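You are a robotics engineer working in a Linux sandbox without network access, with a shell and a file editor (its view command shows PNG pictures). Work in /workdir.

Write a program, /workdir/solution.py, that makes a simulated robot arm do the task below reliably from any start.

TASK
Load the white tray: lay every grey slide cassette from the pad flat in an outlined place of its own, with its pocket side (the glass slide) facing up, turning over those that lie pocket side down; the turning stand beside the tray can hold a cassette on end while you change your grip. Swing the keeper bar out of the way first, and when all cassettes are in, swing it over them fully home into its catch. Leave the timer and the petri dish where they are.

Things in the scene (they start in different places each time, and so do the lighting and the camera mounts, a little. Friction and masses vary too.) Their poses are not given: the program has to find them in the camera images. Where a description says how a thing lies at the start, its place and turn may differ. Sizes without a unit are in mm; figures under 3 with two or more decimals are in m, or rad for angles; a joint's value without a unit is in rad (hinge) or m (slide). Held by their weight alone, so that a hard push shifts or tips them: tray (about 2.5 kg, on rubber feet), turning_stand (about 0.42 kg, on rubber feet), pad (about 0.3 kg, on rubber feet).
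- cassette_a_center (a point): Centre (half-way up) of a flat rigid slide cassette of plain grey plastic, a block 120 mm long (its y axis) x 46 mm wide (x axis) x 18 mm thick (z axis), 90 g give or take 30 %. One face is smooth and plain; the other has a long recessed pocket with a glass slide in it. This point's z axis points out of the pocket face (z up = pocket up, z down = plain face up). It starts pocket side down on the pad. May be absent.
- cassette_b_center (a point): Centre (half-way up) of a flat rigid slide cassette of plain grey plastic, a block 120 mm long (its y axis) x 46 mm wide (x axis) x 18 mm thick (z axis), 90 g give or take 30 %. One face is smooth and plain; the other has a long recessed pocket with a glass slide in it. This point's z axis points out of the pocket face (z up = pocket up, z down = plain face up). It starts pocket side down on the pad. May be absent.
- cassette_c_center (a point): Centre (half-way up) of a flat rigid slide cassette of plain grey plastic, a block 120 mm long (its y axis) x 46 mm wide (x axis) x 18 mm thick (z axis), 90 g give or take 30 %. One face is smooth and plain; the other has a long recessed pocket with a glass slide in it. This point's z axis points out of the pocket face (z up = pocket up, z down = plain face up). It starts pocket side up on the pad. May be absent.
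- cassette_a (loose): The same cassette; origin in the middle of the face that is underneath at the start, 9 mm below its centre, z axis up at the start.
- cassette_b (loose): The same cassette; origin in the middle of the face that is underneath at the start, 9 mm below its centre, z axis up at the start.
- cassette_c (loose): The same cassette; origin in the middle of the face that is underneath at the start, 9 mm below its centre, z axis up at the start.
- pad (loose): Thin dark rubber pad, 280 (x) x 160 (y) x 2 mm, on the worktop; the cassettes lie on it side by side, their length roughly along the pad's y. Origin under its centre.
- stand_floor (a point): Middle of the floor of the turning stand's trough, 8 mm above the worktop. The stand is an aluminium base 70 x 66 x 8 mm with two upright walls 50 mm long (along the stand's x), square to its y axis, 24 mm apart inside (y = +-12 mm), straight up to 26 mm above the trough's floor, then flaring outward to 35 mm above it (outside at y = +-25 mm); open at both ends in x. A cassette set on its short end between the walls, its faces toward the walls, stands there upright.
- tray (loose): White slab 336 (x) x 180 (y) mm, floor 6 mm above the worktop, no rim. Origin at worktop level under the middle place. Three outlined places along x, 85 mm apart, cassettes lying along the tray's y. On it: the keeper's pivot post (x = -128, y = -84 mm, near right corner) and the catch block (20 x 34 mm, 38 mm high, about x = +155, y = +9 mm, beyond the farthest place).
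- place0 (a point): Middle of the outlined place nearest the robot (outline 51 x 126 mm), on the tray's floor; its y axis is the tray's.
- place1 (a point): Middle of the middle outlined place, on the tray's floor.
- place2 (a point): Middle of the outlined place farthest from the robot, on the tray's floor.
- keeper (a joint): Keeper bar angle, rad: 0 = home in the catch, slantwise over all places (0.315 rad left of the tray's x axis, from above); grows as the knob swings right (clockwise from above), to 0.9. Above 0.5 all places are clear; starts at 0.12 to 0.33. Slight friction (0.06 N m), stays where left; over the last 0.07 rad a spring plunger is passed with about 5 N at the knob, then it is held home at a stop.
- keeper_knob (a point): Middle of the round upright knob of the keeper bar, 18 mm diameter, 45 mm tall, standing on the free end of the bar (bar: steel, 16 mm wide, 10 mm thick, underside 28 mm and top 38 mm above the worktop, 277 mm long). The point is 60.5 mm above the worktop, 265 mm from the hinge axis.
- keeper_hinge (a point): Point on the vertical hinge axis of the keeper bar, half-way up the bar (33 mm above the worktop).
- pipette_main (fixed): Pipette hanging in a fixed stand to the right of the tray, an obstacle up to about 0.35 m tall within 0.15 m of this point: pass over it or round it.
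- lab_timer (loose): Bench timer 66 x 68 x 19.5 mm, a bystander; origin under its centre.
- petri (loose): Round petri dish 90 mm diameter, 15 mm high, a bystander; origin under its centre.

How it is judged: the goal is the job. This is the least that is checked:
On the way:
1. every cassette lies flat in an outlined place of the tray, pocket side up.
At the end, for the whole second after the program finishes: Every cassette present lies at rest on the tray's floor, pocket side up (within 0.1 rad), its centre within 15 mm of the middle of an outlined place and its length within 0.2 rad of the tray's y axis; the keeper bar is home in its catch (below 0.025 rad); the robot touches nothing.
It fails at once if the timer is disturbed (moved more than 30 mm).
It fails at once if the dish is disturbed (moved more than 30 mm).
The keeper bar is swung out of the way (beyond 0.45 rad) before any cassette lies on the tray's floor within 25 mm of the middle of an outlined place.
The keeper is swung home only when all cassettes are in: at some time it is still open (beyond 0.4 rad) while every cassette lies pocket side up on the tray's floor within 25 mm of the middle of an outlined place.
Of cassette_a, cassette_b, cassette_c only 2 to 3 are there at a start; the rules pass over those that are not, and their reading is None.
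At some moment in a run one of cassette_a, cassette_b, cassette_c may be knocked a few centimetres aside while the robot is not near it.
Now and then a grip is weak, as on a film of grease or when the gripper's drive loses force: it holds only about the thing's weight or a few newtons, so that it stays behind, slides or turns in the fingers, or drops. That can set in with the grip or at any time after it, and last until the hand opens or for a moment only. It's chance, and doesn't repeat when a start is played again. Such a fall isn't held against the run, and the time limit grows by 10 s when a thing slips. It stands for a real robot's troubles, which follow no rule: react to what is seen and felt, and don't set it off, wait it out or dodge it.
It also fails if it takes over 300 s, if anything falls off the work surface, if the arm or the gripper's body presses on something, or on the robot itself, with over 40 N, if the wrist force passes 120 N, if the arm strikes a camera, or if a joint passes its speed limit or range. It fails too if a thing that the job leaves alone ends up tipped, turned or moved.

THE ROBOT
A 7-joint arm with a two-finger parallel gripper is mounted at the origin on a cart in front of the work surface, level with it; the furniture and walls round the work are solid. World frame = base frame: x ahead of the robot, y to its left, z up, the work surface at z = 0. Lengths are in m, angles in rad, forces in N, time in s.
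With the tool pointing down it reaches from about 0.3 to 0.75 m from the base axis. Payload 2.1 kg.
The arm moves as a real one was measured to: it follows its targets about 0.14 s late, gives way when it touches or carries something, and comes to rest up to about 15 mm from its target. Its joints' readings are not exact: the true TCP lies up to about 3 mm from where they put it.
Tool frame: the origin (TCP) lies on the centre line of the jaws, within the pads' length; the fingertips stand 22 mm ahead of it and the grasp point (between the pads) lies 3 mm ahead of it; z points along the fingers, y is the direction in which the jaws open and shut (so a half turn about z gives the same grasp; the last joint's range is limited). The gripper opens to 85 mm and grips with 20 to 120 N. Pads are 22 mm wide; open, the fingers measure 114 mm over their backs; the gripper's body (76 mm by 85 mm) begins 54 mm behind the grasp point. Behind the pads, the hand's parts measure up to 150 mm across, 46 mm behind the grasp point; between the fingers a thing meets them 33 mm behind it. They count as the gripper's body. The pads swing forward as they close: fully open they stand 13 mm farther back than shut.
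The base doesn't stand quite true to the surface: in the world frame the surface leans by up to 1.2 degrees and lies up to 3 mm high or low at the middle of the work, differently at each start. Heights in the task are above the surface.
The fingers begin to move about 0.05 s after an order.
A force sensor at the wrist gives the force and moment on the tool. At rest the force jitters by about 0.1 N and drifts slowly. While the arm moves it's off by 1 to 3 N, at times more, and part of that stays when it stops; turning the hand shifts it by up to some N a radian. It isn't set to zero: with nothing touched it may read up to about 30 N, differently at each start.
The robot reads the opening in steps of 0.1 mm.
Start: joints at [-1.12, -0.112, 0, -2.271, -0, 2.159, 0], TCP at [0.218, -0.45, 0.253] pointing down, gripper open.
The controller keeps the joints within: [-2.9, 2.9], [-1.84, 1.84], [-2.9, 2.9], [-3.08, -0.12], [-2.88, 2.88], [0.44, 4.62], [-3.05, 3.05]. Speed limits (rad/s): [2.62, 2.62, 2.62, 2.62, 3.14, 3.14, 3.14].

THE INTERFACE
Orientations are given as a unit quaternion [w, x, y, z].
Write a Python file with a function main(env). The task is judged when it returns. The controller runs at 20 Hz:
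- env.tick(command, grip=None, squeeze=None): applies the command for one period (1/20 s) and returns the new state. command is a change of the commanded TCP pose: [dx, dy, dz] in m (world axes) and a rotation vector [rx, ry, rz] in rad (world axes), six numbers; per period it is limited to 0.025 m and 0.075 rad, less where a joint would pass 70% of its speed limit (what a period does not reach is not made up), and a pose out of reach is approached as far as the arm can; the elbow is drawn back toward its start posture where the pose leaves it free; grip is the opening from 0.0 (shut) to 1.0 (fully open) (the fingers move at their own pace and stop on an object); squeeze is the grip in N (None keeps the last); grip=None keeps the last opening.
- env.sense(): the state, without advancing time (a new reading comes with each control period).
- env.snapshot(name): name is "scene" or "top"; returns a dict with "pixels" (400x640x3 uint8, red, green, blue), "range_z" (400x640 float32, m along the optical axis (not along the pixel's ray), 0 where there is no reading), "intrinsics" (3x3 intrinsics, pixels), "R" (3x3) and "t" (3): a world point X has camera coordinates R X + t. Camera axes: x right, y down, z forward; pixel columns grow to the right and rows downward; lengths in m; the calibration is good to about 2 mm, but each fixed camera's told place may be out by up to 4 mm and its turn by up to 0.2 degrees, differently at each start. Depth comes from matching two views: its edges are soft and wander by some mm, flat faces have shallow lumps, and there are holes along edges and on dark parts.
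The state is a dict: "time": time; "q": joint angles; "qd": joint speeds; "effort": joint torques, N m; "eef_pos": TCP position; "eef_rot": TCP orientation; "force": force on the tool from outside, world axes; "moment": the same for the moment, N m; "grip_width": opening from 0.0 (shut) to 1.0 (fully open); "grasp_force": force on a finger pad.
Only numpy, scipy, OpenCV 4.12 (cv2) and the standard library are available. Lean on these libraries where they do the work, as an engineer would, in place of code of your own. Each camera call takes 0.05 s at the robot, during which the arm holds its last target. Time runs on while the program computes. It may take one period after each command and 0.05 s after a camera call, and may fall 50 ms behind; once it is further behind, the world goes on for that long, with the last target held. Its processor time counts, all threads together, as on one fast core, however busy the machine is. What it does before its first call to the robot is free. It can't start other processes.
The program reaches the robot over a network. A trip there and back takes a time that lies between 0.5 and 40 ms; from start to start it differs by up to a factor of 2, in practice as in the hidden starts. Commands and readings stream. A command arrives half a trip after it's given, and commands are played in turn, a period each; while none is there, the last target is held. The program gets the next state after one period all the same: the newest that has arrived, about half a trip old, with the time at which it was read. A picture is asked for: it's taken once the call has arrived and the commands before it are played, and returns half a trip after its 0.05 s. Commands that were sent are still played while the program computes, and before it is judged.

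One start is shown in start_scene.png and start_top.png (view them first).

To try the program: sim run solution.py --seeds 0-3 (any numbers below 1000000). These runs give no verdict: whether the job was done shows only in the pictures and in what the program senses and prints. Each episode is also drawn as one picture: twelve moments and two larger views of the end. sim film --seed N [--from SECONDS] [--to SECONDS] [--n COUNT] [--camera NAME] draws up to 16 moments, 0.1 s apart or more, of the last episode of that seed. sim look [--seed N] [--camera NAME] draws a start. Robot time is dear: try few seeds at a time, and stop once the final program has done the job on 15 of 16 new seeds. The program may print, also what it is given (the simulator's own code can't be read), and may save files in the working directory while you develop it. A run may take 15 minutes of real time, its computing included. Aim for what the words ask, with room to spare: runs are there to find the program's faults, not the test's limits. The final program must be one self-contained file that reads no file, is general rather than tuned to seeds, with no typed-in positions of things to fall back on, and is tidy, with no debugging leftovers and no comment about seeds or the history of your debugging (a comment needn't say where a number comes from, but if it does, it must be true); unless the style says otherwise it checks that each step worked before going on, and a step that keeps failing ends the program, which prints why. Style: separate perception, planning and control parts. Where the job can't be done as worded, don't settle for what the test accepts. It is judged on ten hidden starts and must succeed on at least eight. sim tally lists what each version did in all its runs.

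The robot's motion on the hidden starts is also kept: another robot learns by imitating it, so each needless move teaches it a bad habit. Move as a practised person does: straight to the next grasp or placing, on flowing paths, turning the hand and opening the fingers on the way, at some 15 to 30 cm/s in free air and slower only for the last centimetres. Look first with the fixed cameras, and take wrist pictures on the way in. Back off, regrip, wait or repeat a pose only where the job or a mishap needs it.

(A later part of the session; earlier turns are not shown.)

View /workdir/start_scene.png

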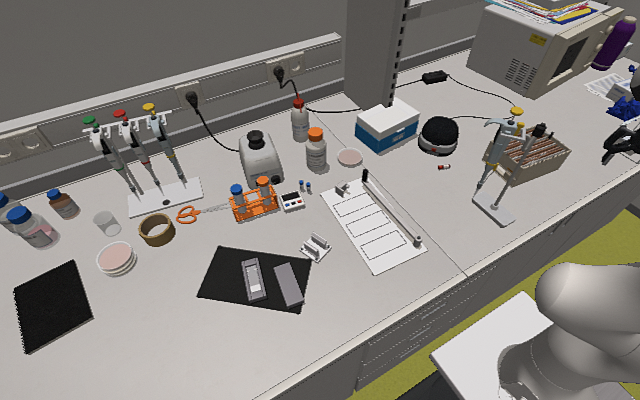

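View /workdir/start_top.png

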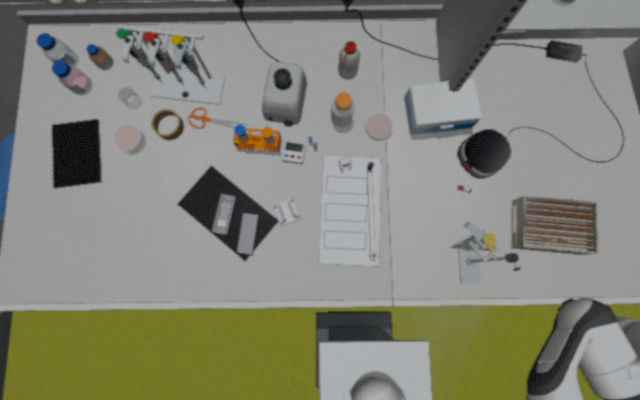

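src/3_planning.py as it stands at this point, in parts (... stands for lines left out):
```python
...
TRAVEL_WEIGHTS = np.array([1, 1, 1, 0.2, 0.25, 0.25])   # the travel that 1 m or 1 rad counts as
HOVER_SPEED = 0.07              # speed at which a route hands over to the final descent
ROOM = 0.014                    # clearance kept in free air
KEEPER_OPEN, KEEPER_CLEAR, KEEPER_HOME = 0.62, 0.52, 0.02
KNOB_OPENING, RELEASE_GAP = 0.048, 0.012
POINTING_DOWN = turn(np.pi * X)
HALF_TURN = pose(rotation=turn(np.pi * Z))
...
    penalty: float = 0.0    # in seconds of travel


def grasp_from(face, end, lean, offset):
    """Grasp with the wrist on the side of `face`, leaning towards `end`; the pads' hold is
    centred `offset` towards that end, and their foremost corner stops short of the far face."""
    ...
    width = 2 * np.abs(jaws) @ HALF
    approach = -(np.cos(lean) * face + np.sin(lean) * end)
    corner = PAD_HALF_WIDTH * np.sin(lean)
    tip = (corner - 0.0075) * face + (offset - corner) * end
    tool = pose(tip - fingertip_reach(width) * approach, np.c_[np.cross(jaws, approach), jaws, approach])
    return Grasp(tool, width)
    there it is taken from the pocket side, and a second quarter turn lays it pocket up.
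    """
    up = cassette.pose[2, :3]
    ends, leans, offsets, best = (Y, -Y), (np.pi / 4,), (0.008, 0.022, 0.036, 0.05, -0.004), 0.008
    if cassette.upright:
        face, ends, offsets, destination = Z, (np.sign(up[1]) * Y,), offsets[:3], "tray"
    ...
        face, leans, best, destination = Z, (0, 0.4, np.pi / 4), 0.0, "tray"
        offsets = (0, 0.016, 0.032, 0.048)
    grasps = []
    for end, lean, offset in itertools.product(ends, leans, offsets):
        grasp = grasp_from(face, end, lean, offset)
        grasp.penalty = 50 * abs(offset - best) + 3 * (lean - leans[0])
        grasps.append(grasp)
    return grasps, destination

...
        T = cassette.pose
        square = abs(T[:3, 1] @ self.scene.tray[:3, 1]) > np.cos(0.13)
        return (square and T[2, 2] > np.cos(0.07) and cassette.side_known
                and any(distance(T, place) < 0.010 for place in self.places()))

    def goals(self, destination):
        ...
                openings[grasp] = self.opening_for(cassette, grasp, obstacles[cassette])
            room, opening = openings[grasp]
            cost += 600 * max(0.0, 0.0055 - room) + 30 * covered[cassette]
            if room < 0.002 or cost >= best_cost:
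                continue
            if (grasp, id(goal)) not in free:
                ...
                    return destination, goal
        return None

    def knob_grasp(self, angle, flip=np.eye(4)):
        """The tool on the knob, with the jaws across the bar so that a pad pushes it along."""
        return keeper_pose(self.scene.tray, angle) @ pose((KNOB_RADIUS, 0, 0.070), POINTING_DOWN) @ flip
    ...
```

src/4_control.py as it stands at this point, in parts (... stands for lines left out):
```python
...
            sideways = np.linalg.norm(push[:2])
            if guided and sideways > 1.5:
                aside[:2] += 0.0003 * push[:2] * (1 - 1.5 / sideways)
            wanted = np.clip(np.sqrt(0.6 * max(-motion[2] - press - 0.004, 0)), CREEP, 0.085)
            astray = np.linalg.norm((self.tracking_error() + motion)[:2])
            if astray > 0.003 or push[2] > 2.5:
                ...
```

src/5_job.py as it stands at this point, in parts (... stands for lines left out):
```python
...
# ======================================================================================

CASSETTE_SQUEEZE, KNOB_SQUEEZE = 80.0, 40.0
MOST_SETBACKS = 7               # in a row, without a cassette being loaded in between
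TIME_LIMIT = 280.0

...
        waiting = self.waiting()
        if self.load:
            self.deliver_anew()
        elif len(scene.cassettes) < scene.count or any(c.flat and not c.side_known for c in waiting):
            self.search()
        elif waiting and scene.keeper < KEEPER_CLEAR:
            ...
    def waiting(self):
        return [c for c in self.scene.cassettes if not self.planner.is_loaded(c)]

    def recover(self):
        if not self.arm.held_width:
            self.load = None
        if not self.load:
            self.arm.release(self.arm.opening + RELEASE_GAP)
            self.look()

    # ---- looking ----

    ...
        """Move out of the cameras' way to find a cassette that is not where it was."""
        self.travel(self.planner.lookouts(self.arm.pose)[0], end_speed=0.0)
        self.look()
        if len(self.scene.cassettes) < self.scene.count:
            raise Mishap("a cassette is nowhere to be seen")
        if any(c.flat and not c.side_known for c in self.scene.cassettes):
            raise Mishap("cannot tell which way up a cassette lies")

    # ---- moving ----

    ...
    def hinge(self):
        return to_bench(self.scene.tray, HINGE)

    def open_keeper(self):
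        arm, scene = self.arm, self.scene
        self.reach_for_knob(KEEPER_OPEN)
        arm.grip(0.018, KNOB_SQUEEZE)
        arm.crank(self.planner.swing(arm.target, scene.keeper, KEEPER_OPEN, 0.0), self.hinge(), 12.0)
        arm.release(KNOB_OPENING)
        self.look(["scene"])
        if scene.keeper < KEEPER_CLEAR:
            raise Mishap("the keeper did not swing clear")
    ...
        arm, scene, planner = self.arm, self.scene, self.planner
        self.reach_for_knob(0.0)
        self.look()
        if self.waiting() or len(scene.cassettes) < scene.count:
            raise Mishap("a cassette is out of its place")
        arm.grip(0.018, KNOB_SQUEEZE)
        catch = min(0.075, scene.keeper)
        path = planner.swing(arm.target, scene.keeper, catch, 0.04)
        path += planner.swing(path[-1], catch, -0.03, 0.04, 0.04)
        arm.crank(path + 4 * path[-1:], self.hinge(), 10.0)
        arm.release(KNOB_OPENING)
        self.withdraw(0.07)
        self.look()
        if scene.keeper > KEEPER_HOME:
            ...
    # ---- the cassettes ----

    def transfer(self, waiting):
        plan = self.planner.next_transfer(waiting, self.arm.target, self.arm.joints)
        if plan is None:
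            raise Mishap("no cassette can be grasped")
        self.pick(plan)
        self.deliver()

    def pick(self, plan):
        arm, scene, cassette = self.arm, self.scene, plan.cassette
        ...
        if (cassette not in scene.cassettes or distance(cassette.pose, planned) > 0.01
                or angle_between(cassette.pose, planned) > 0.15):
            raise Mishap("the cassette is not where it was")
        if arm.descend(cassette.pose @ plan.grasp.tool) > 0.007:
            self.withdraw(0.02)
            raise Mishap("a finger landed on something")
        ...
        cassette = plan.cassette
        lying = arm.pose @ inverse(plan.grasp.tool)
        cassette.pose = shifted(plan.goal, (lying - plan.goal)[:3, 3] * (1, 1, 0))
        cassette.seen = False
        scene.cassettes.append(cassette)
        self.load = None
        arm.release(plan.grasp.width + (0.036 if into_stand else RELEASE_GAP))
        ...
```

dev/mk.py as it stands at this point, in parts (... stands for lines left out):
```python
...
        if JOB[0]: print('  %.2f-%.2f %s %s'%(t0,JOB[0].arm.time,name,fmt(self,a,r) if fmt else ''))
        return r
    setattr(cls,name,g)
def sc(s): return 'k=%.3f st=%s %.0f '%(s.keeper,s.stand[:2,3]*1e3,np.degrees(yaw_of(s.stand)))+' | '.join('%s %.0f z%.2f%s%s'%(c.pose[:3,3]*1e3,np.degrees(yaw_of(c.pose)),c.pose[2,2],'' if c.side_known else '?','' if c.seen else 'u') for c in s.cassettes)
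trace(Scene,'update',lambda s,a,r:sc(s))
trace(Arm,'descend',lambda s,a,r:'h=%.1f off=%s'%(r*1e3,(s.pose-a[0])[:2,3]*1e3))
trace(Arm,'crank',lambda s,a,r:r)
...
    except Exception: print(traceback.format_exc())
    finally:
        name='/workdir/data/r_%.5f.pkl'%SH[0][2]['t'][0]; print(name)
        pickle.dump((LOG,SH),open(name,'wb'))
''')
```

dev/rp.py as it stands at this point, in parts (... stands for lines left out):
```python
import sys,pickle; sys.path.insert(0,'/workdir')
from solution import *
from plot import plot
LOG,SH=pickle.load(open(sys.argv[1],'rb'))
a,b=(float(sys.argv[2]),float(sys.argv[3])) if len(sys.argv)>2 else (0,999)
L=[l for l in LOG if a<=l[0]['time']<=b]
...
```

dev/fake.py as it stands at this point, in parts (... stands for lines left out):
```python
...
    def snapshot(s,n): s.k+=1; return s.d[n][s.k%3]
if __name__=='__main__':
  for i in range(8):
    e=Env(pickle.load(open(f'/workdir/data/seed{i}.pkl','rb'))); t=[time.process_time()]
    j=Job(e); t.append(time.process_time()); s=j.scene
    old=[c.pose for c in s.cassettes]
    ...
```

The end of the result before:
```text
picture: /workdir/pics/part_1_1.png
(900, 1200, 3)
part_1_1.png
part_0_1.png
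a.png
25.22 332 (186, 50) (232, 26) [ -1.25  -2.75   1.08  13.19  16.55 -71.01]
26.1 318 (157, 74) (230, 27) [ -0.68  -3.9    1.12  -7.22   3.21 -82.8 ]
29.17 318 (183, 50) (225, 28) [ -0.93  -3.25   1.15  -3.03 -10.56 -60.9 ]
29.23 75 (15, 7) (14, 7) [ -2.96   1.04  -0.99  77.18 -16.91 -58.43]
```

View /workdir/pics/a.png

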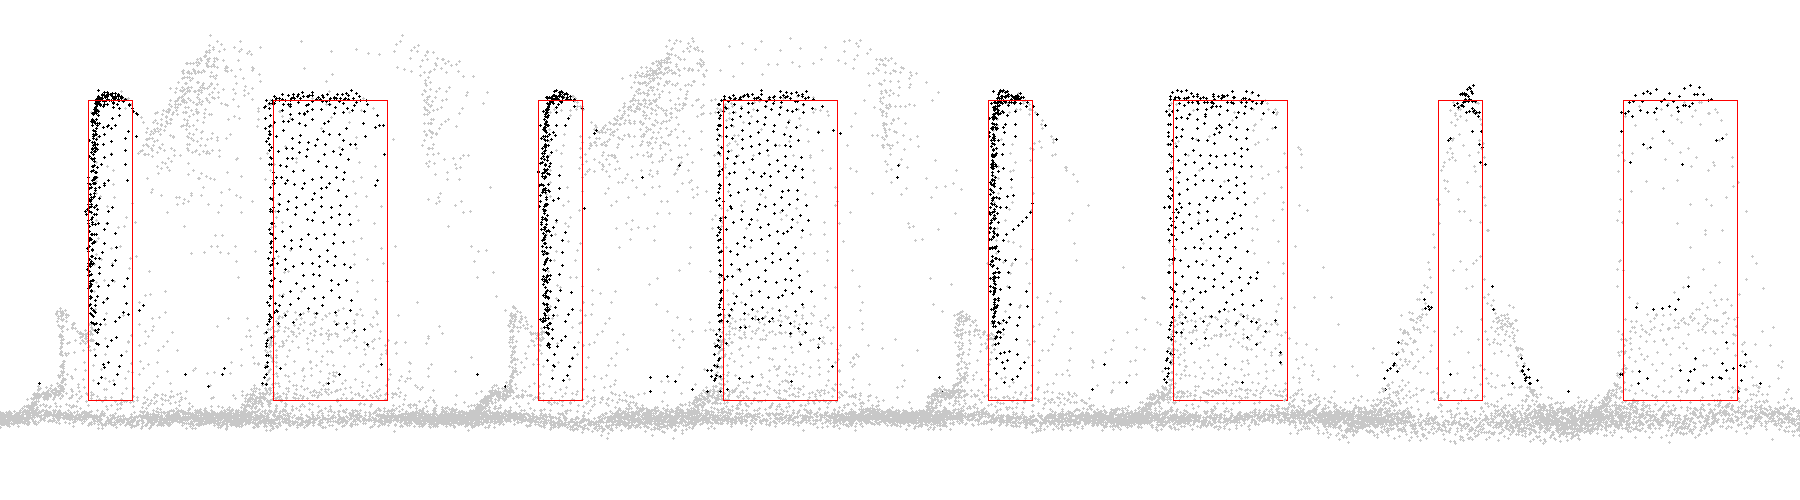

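View /workdir/pics/part_1_1.png

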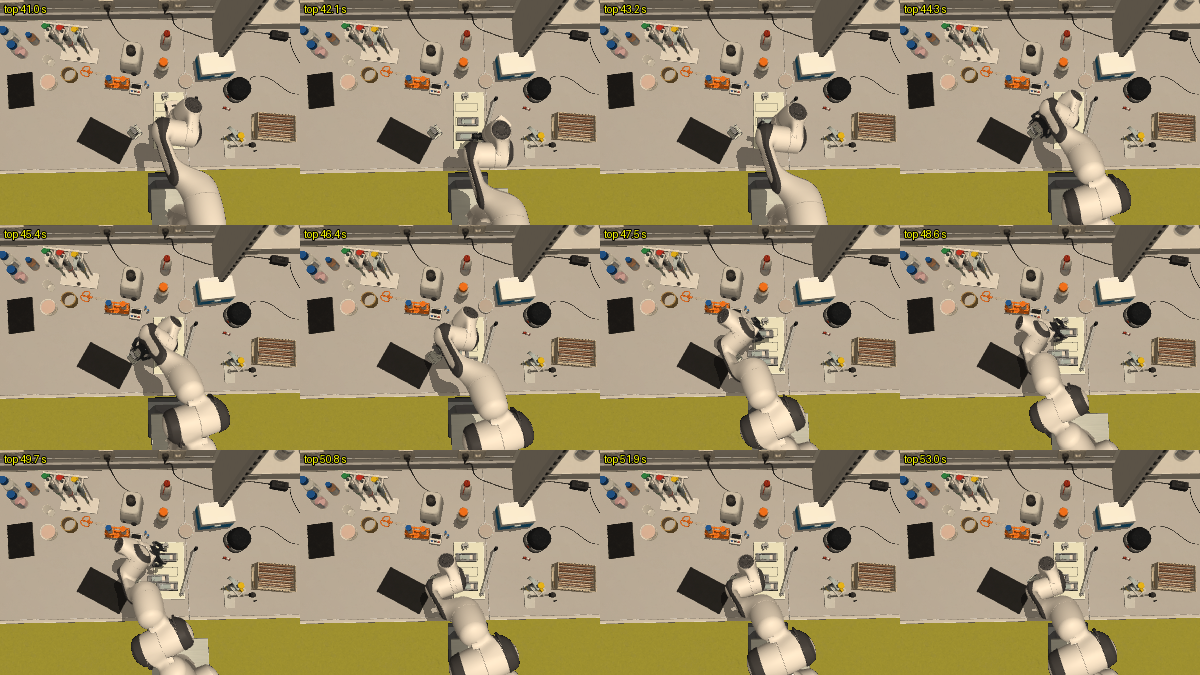

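```bash
cd /workdir; python3 - <<'E'
p='src/2_perception.py'; s=open(p).read()
def rep(a,b):
    global s
    assert a in s,a
    s=s.replace(a,b)
rep("""        nearest = cv2.erode(np.where(read, self.depth, np.float32(9)), None)
        smeared = cv2.dilate(self.depth, None) - nearest > 0.026     # soft edges between surfaces
""","""        # Edges in depth are soft and wander: keep the nearest reading round each pixel as well.
        self.nearest = cv2.erode(np.where(read, self.depth, np.float32(np.inf)), None)
        smeared = cv2.dilate(self.depth, None) - self.nearest > 0.026
""")
rep('''    def beyond(self, points):
        """How far past each point the camera sees: negative if it is hidden, NaN if unread."""
        u, v, z = self.project(points)
        depth = ndimage.map_coordinates(self.depth, [v, u], order=0)
        return np.where(depth > 0, depth - z, np.nan)
''','''    def beyond(self, points, surely=False):
        """How far past each point the camera sees: negative if it is hidden, NaN if unread."""
        u, v, z = self.project(points)
        depth = ndimage.map_coordinates(self.nearest if surely else self.depth, [v, u], order=0)
        return np.where((depth > 0) & np.isfinite(depth), depth - z, np.nan)
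''')
rep("""            beyond = view.beyond(points[facing])
            confirmed.append(self.samples[facing][np.abs(beyond) < 0.008])
            missing.append(self.samples[facing][beyond > 0.011])
""","""            confirmed.append(self.samples[facing][np.abs(view.beyond(points[facing])) < 0.009])
            missing.append(self.samples[facing][view.beyond(points[facing], surely=True) > 0.008])
""")
rep("""SLIDING = np.eye(6)[:, [0, 1, 5]]           # the motions of a thing that lies flat
""",'''

def sliding(T):
    """The motions of a thing that rests on a level surface, in its own frame."""
    x, y, z = T[:3, :3]
    return np.array([np.r_[x, 0, 0, 0], np.r_[y, 0, 0, 0], np.r_[0, 0, 0, z]]).T
''')
rep("STAND_MODEL.fit(rough_stand, cloud, [view], SLIDING)","STAND_MODEL.fit(rough_stand, cloud, [view], sliding(rough_stand))")
rep("[view], SLIDING)\n","[view], sliding(T))\n")
rep("STAND_MODEL.fit(self.stand, points, views, SLIDING)","STAND_MODEL.fit(self.stand, points, views, sliding(self.stand))")
a=s.index("def settled("); b=s.index("def clusters(")
s=s[:a]+'''def settled(T, points, views, floor):
    """Fit a cassette: as resting squarely on the floor, unless leaning fits clearly better."""
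    free = CASSETTE_MODEL.fit(T, points, views, scales=(0.004, 0.003, 0.002, 0.002))
    axis = np.abs(free[2, :3]).argmax()
    up = free[:3, axis] * np.sign(free[2, axis])
    height = floor(free[:3, 3]) + HALF[axis]
    if up[2] < np.cos(0.3) or abs(free[2, 3] - height) > 0.009:
        return free
    level = pose((*free[:2, 3], height), turn(unit(np.cross(up, Z) + 1e-12) * np.arccos(min(up[2], 1)))
                 @ free[:3, :3])
    level = CASSETTE_MODEL.fit(level, points, views, sliding(level), (0.003, 0.002, 0.002, 0.002))
    on_level, on_free = (np.sum(np.abs(CASSETTE.at(F).distance(points)) < 0.005) for F in (level, free))
    return level if on_level > 0.88 * on_free else free


def is_cassette(T, views, least=60):
    confirmed, missing = CASSETTE_MODEL.evidence(T, views)
    return confirmed >= least and missing < 0.07 * confirmed


def in_full_view(T, views):
    """Whether some camera sees most of the cassette, so that its pose can be trusted."""
    points, normals = to_bench(T, CASSETTE_MODEL.samples), CASSETTE_MODEL.normals @ T[:3, :3].T
    for view in views:
        beyond = view.beyond(points[view.facing(points, normals)])
        if len(beyond) > 100 and np.mean(beyond < -0.012) < (0.4 if abs(T[2, 1]) > 0.8 else 0.2):
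            return True
    return False


'''+s[b:]
rep("def find_cassettes(points, views, most):","def find_cassettes(points, views, floor, most):")
rep("fits = [settled(T, group, views) for T in cassette_guesses(group)]","""guesses = [T for T in cassette_guesses(group) if CASSETTE.at(T).corners()[:, 2].min() > -0.02]
        fits = [settled(T, group, views, floor) for T in guesses]""")
rep("""        rough_tray = find_tray(views)
        rough_stand = find_stand(np.vstack(clouds), rough_tray)
""","""        self.tray = find_tray(views)
        self.stand = find_stand(np.vstack(clouds), self.tray)
""")
s=s.replace("rough_stand","self.stand").replace("rough_tray","self.tray")
rep("find_cassettes(points, views, 3)","find_cassettes(points, views, self.floor, 3)")
rep("[Cassette(self.rested(T)) for T in average[2:]]","[Cassette(T) for T in average[2:]]")
a=s.index("    def floor(self"); b=s.index("    def obstacles(")
s=s[:a]+'''    def floor(self, points):
        """The height of the tray, pad, stand's base or worktop under each point."""
        on_stand = np.all(np.abs(to_local(self.stand, points)[..., :2]) < 0.033, -1)
        return np.select([on_stand, over_tray(self.tray, points), over_pad(self.pad, points)],
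                         [STAND_FLOOR, TRAY_FLOOR, PAD_TOP], 0.0)

'''+s[b:]
rep("""    seen: bool = True               # whether a camera has confirmed it since it was last moved
""","""    seen: bool = True               # whether a camera has confirmed it since it was set down
    sure: bool = True               # False while its pose rests on a partial view
    failed_grasps: int = 0
""")
a=s.index("        lost = [c for c in"); b=s.index("    def follow_stand")
s=s[:a]+'''        kept = []
        for cassette in self.cassettes:
            others = [c for c in self.cassettes if c is not cassette and c.sure]
            if cassette.sure and self.follow(cassette, apart_from(points, others, 0.002), views):
                kept.append(cassette)
        glimpsed = [c for c in self.cassettes if not c.sure and not is_gone(c.pose, views)]
        unseen = [c for c in kept if not c.seen]
        vacancies = self.count - len(kept) + len(unseen)
        if vacancies:
            for T in find_cassettes(apart_from(points, kept, 0.005), views, self.floor, vacancies):
                if len(kept) == self.count:
                    kept.remove(unseen.pop())
                kept.append(Cassette(T, sure=in_full_view(T, views)))
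                kept[-1].read_side(views)
        self.cassettes = (kept + glimpsed)[:self.count]

'''+s[b:]
a=s.index("    def follow(self, cassette"); b=s.index("        jaws = to_local(pose(rotation=expected")
s=s[:a]+'''    def follow(self, cassette, points, views):
        """Refresh one cassette's pose; False if it is no longer there."""
        old = cassette.pose
        if sum(CASSETTE_MODEL.evidence(old, views)) < 70:
            return not is_gone(old, views)
        T = CASSETTE_MODEL.fit(old, points, views, sliding(old))
        whole = cassette.flat and in_full_view(T, views)
        shift, turned = distance(T, old), angle_between(T, old)
        if not is_cassette(T, views, 45) or shift > 0.015 or turned > 0.25:
            return False
        # A small difference is the camera's error rather than a move.
        if shift > (0.005 if whole else 0.009) or turned > (0.08 if whole else 0.15):
            cassette.pose = T
        if not (cassette.side_known and cassette.seen):
            cassette.read_side(views)
        cassette.seen = True
        return True

    def held_pose(self, views, tool, opening, expected):
        """Where the held cassette is: `expected` unless the pictures show otherwise, and None
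        if they show that it is not there but not where it is."""
        points = self.loose_points(views, hand_solid(opening).at(tool), tool[2, 3] + 0.12)
        points = apart_from(near(points, tool[:3, 3], 0.13), self.cassettes, 0.008)
        T = CASSETTE_MODEL.fit(expected, points, views, np.eye(6)[:, :3], (0.004, 0.003, 0.003))
        confirmed, missing = CASSETTE_MODEL.evidence(T, views)
        if distance(T, expected) < 0.011 and missing < max(12, 0.12 * confirmed):
            return expected
'''+s[b:]
rep("class Scene:",'''def apart_from(points, cassettes, margin):
    for cassette in cassettes:
        points = points[CASSETTE.at(cassette.pose).distance(points) > margin]
    return points


class Scene:''')
rep("def in_full_view(",'''def is_gone(T, views):
    confirmed, missing = CASSETTE_MODEL.evidence(T, views)
    return missing > max(15, 0.3 * confirmed)


def in_full_view(''')
rep("""        self.keeper = self.keeper if angle is None else angle
""","""        if angle is not None and abs(angle - self.keeper) > 0.045:
            self.keeper = angle
""")
open(p,'w').write(s)

p='src/3_planning.py'; s=open(p).read()
rep("tip = (corner - 0.0075) * face","tip = (corner - 0.007 + shallower) * face")
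rep("def grasp_from(face, end, lean, offset):","def grasp_from(face, end, lean, offset, shallower):")
rep("""    for end, lean, offset in itertools.product(ends, leans, offsets):
        grasp = grasp_from(face, end, lean, offset)
        grasp.penalty = 50 * abs(offset - best) + 3 * (lean - leans[0])
""","""    depths = (0,) if np.abs(up).max() > 0.999 else (0, 0.005)
    for end, lean, offset, shallower in itertools.product(ends, leans, offsets, depths):
        grasp = grasp_from(face, end, lean, offset, shallower)
        grasp.penalty = 60 * abs(offset - best) + 3 * (lean - leans[0]) + 400 * shallower
""")
rep("(0.008, 0.022, 0.036, 0.05, -0.004)","(0.008, 0.022, 0.036, 0.05)")
rep("< 0.010 for place","< 0.011 for place")
rep("if room < 0.002 or cost","if room < LEAST_FINGER_ROOM or cost")
rep("KEEPER_OPEN, KEEPER_CLEAR","LEAST_FINGER_ROOM = 0.003\nKEEPER_OPEN, KEEPER_CLEAR")
rep("KNOB_OPENING, RELEASE_GAP = 0.048, 0.012","KNOB_OPENING, NUDGE_OPENING, RELEASE_GAP = 0.048, 0.012, 0.012")
rep("    def knob_grasp(",'''    def nudge(self, cassettes, tool, joints):
        """A short push with the fingertips that frees a cassette which cannot be grasped.

        Returns the cassette, the tool's pose beside it and the push, or None.
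        """
        options = []
        for cassette in cassettes:
            T, obstacles = cassette.pose, self.scene.obstacles(without=cassette)
            level_axes = [axis for axis in range(3) if abs(T[2, axis]) < 0.7]
            for axis, sign, length in itertools.product(level_axes, (-1, 1), (0.03, 0.05, 0.07)):
                way = sign * unit(T[:3, axis] * (1, 1, 0))
                back = np.max((T[:3, 3] - CASSETTE.at(T).corners()) @ way) + PAD_HALF_WIDTH
                stroke = T[:3, 3] + np.outer(np.linspace(-back - 0.012, length - back, 5), way)
                height = max(self.scene.floor(stroke).max() + 0.006, T[2, 3] - 0.005)
                start = pose((*stroke[0, :2], height + fingertip_reach(NUDGE_OPENING)),
                             turn(np.arctan2(way[1], way[0]) * Z) @ POINTING_DOWN)
                push, moved = stroke[-1] - stroke[0], Cassette(shifted(T, length * way))
                room = min(self.hand_room(shifted(start, s * push), NUDGE_OPENING, obstacles)
                           for s in (0, 0.5, 1))
                crowding = clearance(CASSETTE.at(moved.pose), obstacles)
                if (room < 0.002 or crowding < min(clearance(CASSETTE.at(T), obstacles), 0.004) - 0.004
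                        or not self.scene.is_open_bench(moved.pose[:3, 3] + 0.03 * way)):
                    continue
                ease = max(min(self.opening_for(moved, grasp, obstacles)[0], 0.008) - 0.0006 * grasp.penalty
                           for grasp in grasps_for(moved)[0][:4] + grasps_for(moved)[0][-4:])
                options.append((ease + 0.2 * min(room, 0.008) - 0.02 * length, cassette, start, push))
        for _, cassette, start, push in sorted(options, key=lambda option: -option[0]):
            for T in sorted((start, start @ HALF_TURN), key=lambda T: travel_between(tool, T)):
                if self.joints_after(joints, tool, T) is not None:
                    return cassette, T, push
        return None

    def knob_grasp(''')
open(p,'w').write(s)

p='src/2_perception.py'; s=open(p).read()
rep("    def obstacles(",'''    def is_open_bench(self, point):
        """Whether the worktop reaches well round a point, which is in easy reach."""
        return self.worktop[self.grid.index(point[None])][0] and 0.35 < np.hypot(*point[:2]) < 0.75

    def obstacles(''')
rep("        # Tall things are thin","""        worktop = np.zeros(self.grid.shape, np.uint8)
        worktop[self.grid.index(np.vstack([view.points(-0.01, 0.09) for view in views]))] = 1
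        self.worktop = cv2.erode(cv2.dilate(worktop, np.ones((5, 5))), np.ones((19, 19)))
        # Tall things are thin""")
open(p,'w').write(s)

p='src/4_control.py'; s=open(p).read()
rep("-motion[2] - press - 0.004, 0)), CREEP, 0.085)","-motion[2] - press - 0.008, 0)), CREEP, 0.09)")
rep("np.sqrt(0.6 * max","np.sqrt(0.7 * max")
open(p,'w').write(s)

p='src/5_job.py'; s=open(p).read()
rep("MOST_SETBACKS = 7 ","MOST_SETBACKS = 10")
rep("elif len(scene.cassettes) < scene.count or any(c.flat and not c.side_known for c in waiting):","elif self.in_doubt():")
rep("""    def recover(self):
        if not self.arm.held_width:
            self.load = None
        if not self.load:
            self.arm.release(self.arm.opening + RELEASE_GAP)
            self.look()
""",'''    def in_doubt(self):
        """Whether some cassette's place, or which way up it lies, is not known."""
        known = [c for c in self.scene.cassettes if c.sure and (c.side_known or not c.flat)]
        return len(known) < self.scene.count

    def recover(self):
        arm = self.arm
        if self.load and arm.held_width:
            return
        self.load = None
        if arm.opening_order == 0:
            arm.release(arm.opening + RELEASE_GAP)
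        self.look()
''')
rep("""        if len(self.scene.cassettes) < self.scene.count:
            raise Mishap("a cassette is nowhere to be seen")
        if any(c.flat and not c.side_known for c in self.scene.cassettes):
            raise Mishap("cannot tell which way up a cassette lies")
""","""        for cassette in self.scene.cassettes:
            cassette.sure = True        # there is no better view to be had
        if self.in_doubt():
            raise Mishap("a cassette cannot be made out")
""")
rep("""        arm.crank(self.planner.swing(arm.target, scene.keeper, KEEPER_OPEN, 0.0), self.hinge(), 12.0)
        arm.release(KNOB_OPENING)
""","""        arm.crank(self.planner.swing(arm.target, scene.keeper, KEEPER_OPEN, 0.0), self.hinge(), 12.0)
        self.let_go_of_knob()
""")
rep("""        arm.crank(path + 4 * path[-1:], self.hinge(), 10.0)
        arm.release(KNOB_OPENING)
""","""        arm.crank(path + 4 * path[-1:], self.hinge(), 10.0)
        self.let_go_of_knob()
""")
rep("    def open_keeper(self):","""    def let_go_of_knob(self):
        x, y, _ = to_local(keeper_pose(self.scene.tray, 0), self.arm.pose[:3, 3])
        self.scene.keeper = -np.arctan2(y, x)
        self.arm.release(KNOB_OPENING)

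    def open_keeper(self):""")
rep("if self.waiting() or len(scene.cassettes) < scene.count:","if self.waiting() or self.in_doubt():")
rep("""        plan = self.planner.next_transfer(waiting, self.arm.target, self.arm.joints)
        if plan is None:
            raise Mishap("no cassette can be grasped")
        self.pick(plan)
        self.deliver()
""",'''        hopeful = [c for c in waiting if c.failed_grasps < 2]
        plan = self.planner.next_transfer(hopeful, self.arm.target, self.arm.joints)
        if plan is None:
            self.nudge(waiting)
        else:
            self.pick(plan)
            self.deliver()

    def nudge(self, waiting):
        """Push a cassette that the fingers cannot get round out into the open."""
        choice = self.planner.nudge(waiting, self.arm.target, self.arm.joints)
        if choice is None:
            for cassette in waiting:
                cassette.sure, cassette.failed_grasps = False, 0
            raise Mishap("no cassette can be grasped or pushed free")
        cassette, start, push = choice
        self.travel(start, NUDGE_OPENING, least_drop=0.025)
        cassette.sure = False
        if self.arm.descend(start) < 0.007:
            stroke = np.linspace(stance(self.arm.target), stance(self.arm.target) + np.r_[push, 0, 0, 0], 20)
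            self.arm.follow(timed(stroke, top_speed=0.07))
            self.scene.cassettes.remove(cassette)
        raise Mishap("a cassette was hemmed in and had to be pushed")
''')
rep("""        if arm.descend(cassette.pose @ plan.grasp.tool) > 0.007:""","""        cassette.failed_grasps += 1
        if arm.descend(cassette.pose @ plan.grasp.tool) > 0.007:""")
rep("        cassette.seen = False\n","        cassette.seen, cassette.failed_grasps = False, 0\n")
open(p,'w').write(s)

p='dev/mk.py'; s=open(p).read()
rep("""        pickle.dump((LOG,SH),open(name,'wb'))""","""        import os; os.makedirs(name[:-4],exist_ok=True)
        for k,(n,st,r) in enumerate(SH[:60]): pickle.dump(r,open(name[:-4]+'/%d.pkl'%k,'wb'))
        pickle.dump((LOG,[(n,st,name[:-4]+'/%d.pkl'%k) for k,(n,st,r) in enumerate(SH[:60])]),open(name,'wb'))""")
rep("'' if c.seen else 'u')","('' if c.seen else 'u')+('' if c.sure else '~'))")
rep("lambda s,a,r:sc(s))","lambda s,a,r:'km=%s '%np.round(measure_keeper(s.tray,a[0],a[1]) or 9,3)+sc(s))")
open(p,'w').write(s)
p='dev/rp.py'; s=open(p).read()
rep("LOG,SH=pickle.load(open(sys.argv[1],'rb'))","from replay import load\nLOG,SH=load(sys.argv[1])")
open(p,'w').write(s)
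E
cat > dev/synth.py <<'E'
# pastes cassettes in odd poses into real pictures; checks perception and planning on them
import sys,pickle,time; sys.path.insert(0,'/workdir')
from solution import *
from fake import Env
np.set_printoptions(precision=2,suppress=True,linewidth=200)
rng=np.random.default_rng(int(sys.argv[1]) if len(sys.argv)>1 else 0)
def rays(view):
    v,u=np.indices((400,640)); return np.dstack([u,v,np.ones_like(u)])@np.linalg.inv(view.K).T@view.camera[:3,:3].T
def render(shot,frame,sc,old,poses):
    V=View([shot],frame); D=rays(V); o=V.camera[:3,3]; depth=V.depth.copy(); pix=shot['pixels'].copy()
    def cast(T,half):
        d=D@T[:3,:3]; oo=to_local(T,o); t1=(-half-oo)/d; t2=(half-oo)/d
        a=np.minimum(t1,t2).max(-1); b=np.maximum(t1,t2).min(-1); return np.where(a<b,a,np.inf),oo+d*a[...,None]
    for T in old:
        m=np.isfinite(cast(T,HALF+.007)[0]); depth[m]=((.002-o[2])/D[...,2])[m]; pix[m]=35
    base=np.where(depth>0,depth,ndimage.median_filter(depth,5)); z=base.copy(); any_=np.zeros(z.shape,bool)
    for T in poses:
        t,l=cast(T,HALF); pk=(l[...,2]>.0089)&(abs(l[...,0])<.014)&(abs(l[...,1])<.04); t=t+pk*.004; m=t<z; z[m]=t[m]; any_|=m
        pix[m]=100; pix[m&pk]=135; pix[m&pk&(l[...,1]>.02)]=200
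    reg=cv2.dilate(any_.astype('u1'),np.ones((7,7)))>0
    zb=cv2.GaussianBlur(z.astype('f4'),(0,0),1.0); w=[cv2.GaussianBlur(rng.standard_normal(z.shape).astype('f4'),(0,0),6)*9 for _ in(0,1)]
    v,u=np.indices(z.shape,'f4'); zb=cv2.remap(zb,u+w[0],v+w[1],cv2.INTER_LINEAR)+rng.standard_normal(z.shape)*.0009*z
    depth[reg]=zb[reg]
    return dict(shot,range_z=depth.astype('f4'),pixels=cv2.GaussianBlur(pix,(0,0),.7))
def rest(sc,xy,yaw,kind):
    R={'up':np.eye(3),'down':turn(np.pi*Y),'edge':turn(np.pi/2*Y),'end':turn(np.pi/2*X)}[kind]; h={'edge':.023,'end':.06}.get(kind,.009)
    return pose((*xy,sc.floor(np.r_[xy,0])+h),turn(yaw*Z)@R)
def ground(sc,T):
    c=CASSETTE.at(T).corners(); return shifted(T,-np.min(c[:,2]-sc.floor(c))*Z)
def cases(sc,pl,old):
    P=pl.places(); a=old[0]; r=lambda x:rng.uniform(-x,x); side=lambda:rng.choice(['up','down'])
    yield 'tray-touch',[P[0],P[0]@planar(.047+abs(r(.006)),r(.035),r(.03))]
    yield 'tray-knock',[P[0],P[1]@planar(r(.025),r(.035),r(.25))]
    c=sc.pad@planar(0,0,.45,.011); yield 'pad-touch',[c@OVERTURN,c@planar(.047,r(.04),0)@OVERTURN]
    yield 'edge',[P[0],rest(sc,sc.pad[:2,3]+r(.04),r(3),'edge')]
    yield 'end',[P[0],rest(sc,sc.pad[:2,3]+r(.04),r(3),'end')]
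    yield 'instand',[P[0],sc.stand@pose((r(.008),r(.003),.068),turn(rng.choice([-1,1])*np.pi/2*X))]
    yield 'trough',[P[0],sc.stand@pose((r(.01),0,.031),turn(np.pi/2*Z)@turn(np.pi/2*Y))]
    yield 'onstand',[P[0],sc.stand@planar(r(.005),r(.015),r(.3),.052)@(OVERTURN if r(1)>0 else np.eye(4))]
    yield 'leanstand',[P[0],ground(sc,sc.stand@pose((0,-.062,0),turn(-.55*X*-1)@turn(rng.choice([0,np.pi])*Y)))]
    yield 'stack',[c@OVERTURN,c@planar(r(.01),r(.02),1+r(.5),.018)@(OVERTURN if r(1)>0 else np.eye(4))]
    yield 'ramp',[c@OVERTURN,ground(sc,c@planar(-.05,0,np.pi/2)@pose(rotation=turn(-.24*X)@turn(rng.choice([0,np.pi])*Y)))]
    yield 'roll',[c@OVERTURN,ground(sc,c@planar(-.041,r(.03),0)@pose(rotation=turn(-.45*Y)@turn(rng.choice([0,np.pi])*Y)))]
    yield 'trayedge',[P[0],ground(sc,sc.tray@planar(.02,.1,r(.3))@pose(rotation=turn(-.06*X)))]
    yield 'table',[P[0],rest(sc,(sc.stand@pose((.085,.02,0)))[:2,3],yaw_of(sc.stand)+r(.3),side())]
for i in map(int,sys.argv[2:]):
    d=pickle.load(open(f'/workdir/data/seed{i}.pkl','rb')); j=Job(Env(d)); sc=j.scene; old=[c.pose for c in sc.cassettes]; sc.count=2
    for name,poses in cases(sc,j.planner,old):
        V=[View([render(d[n][2],sc.frames[n],sc,old,poses)],sc.frames[n]) for n in CAMERAS]
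        k0=sc.keeper
        sc.cassettes=[Cassette(poses[0],True)]; t0=time.process_time(); sc.update(V,Solid([])); t1=time.process_time()
        out=''
        for T in poses:
            c=min(sc.cassettes,key=lambda c:distance(c.pose,T),default=None)
            if c is None or distance(c.pose,T)>.02: out+=' MISSING          '; continue
            ang=max(np.arccos(min(1,abs(c.pose[:3,k]@T[:3,k]))) for k in range(3))
            out+=' %4.1fmm %.2f %s%s '%(distance(c.pose,T)*1e3,ang,'?  ' if not c.side_known else 'ok ' if c.pose[:3,2]@T[:3,2]>0 else 'BAD','' if c.sure else '~')
        sc.keeper=.62; tool=j.planner.lookouts(np.eye(4))[0]; q=j.planner.joints_after(j.arm.joints,j.arm.pose,tool); W=j.waiting()
        p=j.planner.next_transfer(W,tool,q); t2=time.process_time()
        if p: out+='%s %d open %.0f g %s'%(p.destination,sc.cassettes.index(p.cassette),p.opening*1e3,(p.grasp.tool[:3,3]*1e3).round())
        elif W:
            n=j.planner.nudge(W,tool,q); out+='NO PLAN' if n is None else 'nudge %d %s'%(sc.cassettes.index(n[0]),(n[2]@n[0].pose[:3,:3]*1e3).round())
        print(i,'%-10s'%name,out,'   ms',np.round(np.diff([t0,t1,t2,time.process_time()])*1e3)); sc.keeper=k0
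E
sh dev/build.sh; export OMP_NUM_THREADS=1 OPENBLAS_NUM_THREADS=1; python3 dev/t2.py;  python3 dev/fake.py | cut -c 40-; python3 dev/synth.py 0 0 1 3 5
```

```text
25.22 330 (189, 38) (238, 3) [ -1.91  -3.07   0.66  19.91   8.34 -52.02]
26.1 316 (155, 38) (233, 7) [ -1.67  -4.37   0.91  -1.04  -2.31 -31.33]
29.17 316 (180, 38) (233, 1) [ -1.24  -3.52   0.77  -1.05  -2.93 -33.78]
29.23 71 (13, 9) (12, 3) [ -3.33   0.41   0.42  77.93  12.18 -16.44]
 [True, True] [True, True] 0.184 8453 tray 0.066 [ 0.   0.  12.4] 79 0.488 [402.3  29.8  35.7  52.7] knobroom 0.02
 np.float64(-1.0)] [True, True, True] [True, True, True] 0.198 8334 tray 0.066 [ 0.   0.  12.4] 79 0.479 [450.4  32.   40.3  46.5] knobroom 0.02
 np.float64(-1.0)] [True, True, True] [True, True, True] 0.301 8253 tray 0.066 [ 0.   0.  12.4] 68 0.412 [456.6  34.3  91.2  41.7] knobroom 0.02
 [True, True] [True, True] 0.252 8398 tray 0.061 [ 0.   0.  12.4] 74 0.444 [399.6  33.2  59.1  41.6] knobroom 0.02
 [True, True] [True, True] 0.151 8130 tray 0.066 [ 0.   0.  12.4] 80 0.476 [364.7  26.   39.5  47.1] knobroom 0.02
 [True, True] [True, True] 0.162 7866 tray 0.066 [ 0.   0.  12.4] 73 0.448 [365.   31.8  37.2  40.4] knobroom 0.02
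 [True, True] [True, True] 0.15 7896 tray 0.066 [ 0.   0.  12.4] 80 0.479 [383.9  26.2  42.7  50.9] knobroom 0.02
] [True, True] [True, True] 0.212 8329 stand 0.061 [  0.  -13.9 -14.5] 67 0.411 [356.4  26.7  21.6  34.6] knobroom 0.011377660923719552
0 tray-touch   0.0mm 0.00 ok    3.4mm 0.02 ok  nudge 1 [-0. 42.  0.]    ms [ 55. 216. 295.]
0 tray-knock   0.0mm 0.00 ok    1.5mm 0.00 ok  tray 1 open 66 g [ 0.  0. 12.]    ms [81. 34.  0.]
0 pad-touch    0.0mm 0.00 ok    1.7mm 0.00 ok  stand 1 open 66 g [  0.  56. -14.]    ms [ 85. 141.   0.]
0 edge         0.0mm 0.00 ok    1.2mm 0.00 ?  ~ nudge 1 [  0. -42.   0.]    ms [ 84. 102. 254.]
0 end          0.0mm 0.00 ok   MISSING              ms [66.  2.  0.]
0 instand      0.0mm 0.00 ok    0.4mm 0.04 ok  tray 1 open 82 g [ 0. 14. 14.]    ms [73. 12.  0.]
0 trough       0.0mm 0.00 ok    1.5mm 0.00 ?   nudge 1 [ 0. 42. -0.]    ms [ 80.  51. 151.]
0 onstand      0.0mm 0.00 ok    3.1mm 0.04 ok  tray 1 open 66 g [ 0.  0. 12.]    ms [70. 30.  0.]
0 leanstand    0.0mm 0.00 ok    0.9mm 0.02 ok  tray 1 open 66 g [ 0.  0. 12.]    ms [78. 49.  0.]
0 stack        0.0mm 0.00 ok    1.2mm 0.03 ok  nudge 1 [ 0. 62. -0.]    ms [ 80. 227. 525.]
0 ramp         0.0mm 0.00 ok    1.0mm 0.01 ok  stand 1 open 66 g [  0. -14. -14.]    ms [83. 43.  0.]
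0 roll         0.0mm 0.00 ok    1.0mm 0.03 ok  stand 1 open 54 g [  0. -14. -19.]    ms [ 78. 157.   0.]
0 trayedge     0.0mm 0.00 ok    3.9mm 0.06 ok  tray 1 open 66 g [ 0.  0. 12.]    ms [78. 40.  0.]
0 table        0.0mm 0.00 ok    2.0mm 0.01 ok  nudge 1 [ 0. 42.  0.]    ms [ 98. 103. 331.]
1 tray-touch   0.0mm 0.00 ok    0.7mm 0.00 ok  tray 1 open 54 g [ 0. 48. 12.]    ms [ 53. 161.   0.]
1 tray-knock   0.0mm 0.00 ok    1.4mm 0.01 ok  tray 1 open 57 g [ 0.  0. 12.]    ms [81. 53.  0.]
1 pad-touch    0.0mm 0.00 ok    0.5mm 0.01 ?   stand 0 open 66 g [  0.  56. -14.]    ms [ 82. 172.   0.]
1 edge         0.0mm 0.00 ok    1.2mm 0.02 ?  ~ stand 1 open 38 g [-16.  30.   0.]    ms [73. 13.  0.]
1 end          0.0mm 0.00 ok   MISSING              ms [72.  3.  0.]
1 instand      0.0mm 0.00 ok    2.0mm 0.07 ok  tray 1 open 82 g [ 0. 14. 14.]    ms [88. 16.  0.]
1 trough       0.0mm 0.00 ok    1.4mm 0.02 ok  nudge 1 [ -0. -42.   0.]    ms [ 97.  82. 128.]
1 onstand      0.0mm 0.00 ok    3.1mm 0.01 ok  tray 1 open 66 g [ 0.  0. 12.]    ms [90. 49.  0.]
1 leanstand    0.0mm 0.00 ok    2.3mm 0.01 ok  stand 1 open 66 g [  0.  14. -14.]    ms [71. 22.  0.]
1 stack        0.0mm 0.00 ok    1.3mm 0.03 ok  stand 0 open 66 g [  0.  56. -14.]    ms [ 90. 228.   0.]
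1 ramp         0.0mm 0.00 ok    2.5mm 0.02 ok  tray 1 open 66 g [ 0.  0. 12.]    ms [85. 58.  0.]
1 roll         0.0mm 0.00 ok    1.7mm 0.02 ok  stand 1 open 61 g [  0. -28. -14.]    ms [90. 60.  0.]
1 trayedge     0.0mm 0.00 ok    4.4mm 0.06 ok  tray 1 open 66 g [ 0.  0. 12.]    ms [81. 34.  0.]
1 table        0.0mm 0.00 ok    0.6mm 0.01 ok  tray 1 open 61 g [ 0.  0. 12.]    ms [75. 34.  0.]
3 tray-touch   0.0mm 0.00 ok    1.2mm 0.01 ok  nudge 1 [  0. -82.   0.]    ms [ 48. 238. 310.]
3 tray-knock   0.0mm 0.00 ok    1.1mm 0.01 ok  tray 1 open 57 g [ 0.  0. 12.]    ms [44. 46.  0.]
3 pad-touch    0.0mm 0.00 ok    2.7mm 0.01 ?   stand 0 open 66 g [  0. -56. -14.]    ms [ 77. 186.   0.]
3 edge         0.0mm 0.00 ok    1.1mm 0.02 ?  ~ nudge 1 [ -0. -42.   0.]    ms [ 78. 112. 233.]
3 end          0.0mm 0.00 ok    1.2mm 0.02 ok  nudge 1 [-42.   0.   0.]    ms [ 98. 110. 162.]
3 instand      0.0mm 0.00 ok    0.7mm 0.02 ok  tray 1 open 82 g [ 0. 14. 14.]    ms [98. 17.  0.]
3 trough       0.0mm 0.00 ok    1.0mm 0.00 ok  nudge 1 [ -0. -42.  -0.]    ms [ 90.  70. 128.]
3 onstand      0.0mm 0.00 ok    3.1mm 0.08 ok  tray 1 open 66 g [ 0.  0. 12.]    ms [81. 38.  0.]
3 leanstand    0.0mm 0.00 ok    2.7mm 0.03 ok  tray 1 open 66 g [ 0.  0. 12.]    ms [67. 49.  0.]
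3 stack        0.0mm 0.00 ok    2.5mm 0.02 ok  tray 1 open 66 g [ 0. 32. 12.]    ms [ 90. 127.   0.]
3 ramp         0.0mm 0.00 ok    2.9mm 0.01 ok  tray 1 open 66 g [ 0.  0. 12.]    ms [96. 57.  0.]
3 roll         0.0mm 0.00 ok    1.5mm 0.04 ?   tray 1 open 66 g [ 0.  0. 17.]    ms [ 82. 113.   0.]
3 trayedge     0.0mm 0.00 ok    4.4mm 0.06 ok  tray 1 open 66 g [ 0.  0. 12.]    ms [77. 33.  0.]
3 table        0.0mm 0.00 ok    1.0mm 0.01 ok  tray 1 open 66 g [ 0.  0. 12.]    ms [77. 32.  0.]
5 tray-touch   0.0mm 0.00 ok    3.3mm 0.02 ok  nudge 1 [-0. 82.  0.]    ms [ 85. 228. 318.]
5 tray-knock   0.0mm 0.00 ok    1.1mm 0.01 ok  tray 1 open 66 g [ 0.  0. 12.]    ms [54. 37.  0.]
5 pad-touch    0.0mm 0.00 ok    1.6mm 0.01 ?  ~ tray 1 open 66 g [  0. -48.  12.]    ms [ 70. 199.   0.]
5 edge         0.0mm 0.00 ok    1.3mm 0.02 ok  stand 1 open 38 g [-16. -30.   0.]    ms [87. 20.  0.]
5 end          0.0mm 0.00 ok   MISSING              ms [75.  3.  0.]
5 instand      0.0mm 0.00 ok    1.3mm 0.01 ok  tray 1 open 82 g [ 0. 14. 14.]    ms [89. 16.  0.]
5 trough       0.0mm 0.00 ok    2.6mm 0.02 ok  nudge 1 [  0. -42.   0.]    ms [ 87.  68. 166.]
5 onstand      0.0mm 0.00 ok    3.3mm 0.04 ok  tray 1 open 66 g [ 0.  0. 12.]    ms [71. 43.  0.]
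5 leanstand    0.0mm 0.00 ok    1.3mm 0.01 ok  stand 1 open 66 g [  0.  14. -14.]    ms [76. 19.  0.]
5 stack        0.0mm 0.00 ok    2.6mm 0.03 ok  tray 1 open 66 g [ 0. 32. 12.]    ms [ 72. 142.   0.]
5 ramp         0.0mm 0.00 ok    1.5mm 0.02 ok  stand 1 open 66 g [  0. -14. -14.]    ms [74. 43.  0.]
5 roll         0.0mm 0.00 ok    2.0mm 0.02 ok  tray 1 open 66 g [ 0.  0. 17.]    ms [80. 97.  0.]
5 trayedge     0.0mm 0.00 ok    4.1mm 0.06 ok  tray 1 open 66 g [ 0.  0. 12.]    ms [77. 32.  0.]
5 table        0.0mm 0.00 ok    1.3mm 0.00 ok  stand 1 open 66 g [  0. -28. -14.]    ms [82. 30.  0.]
```

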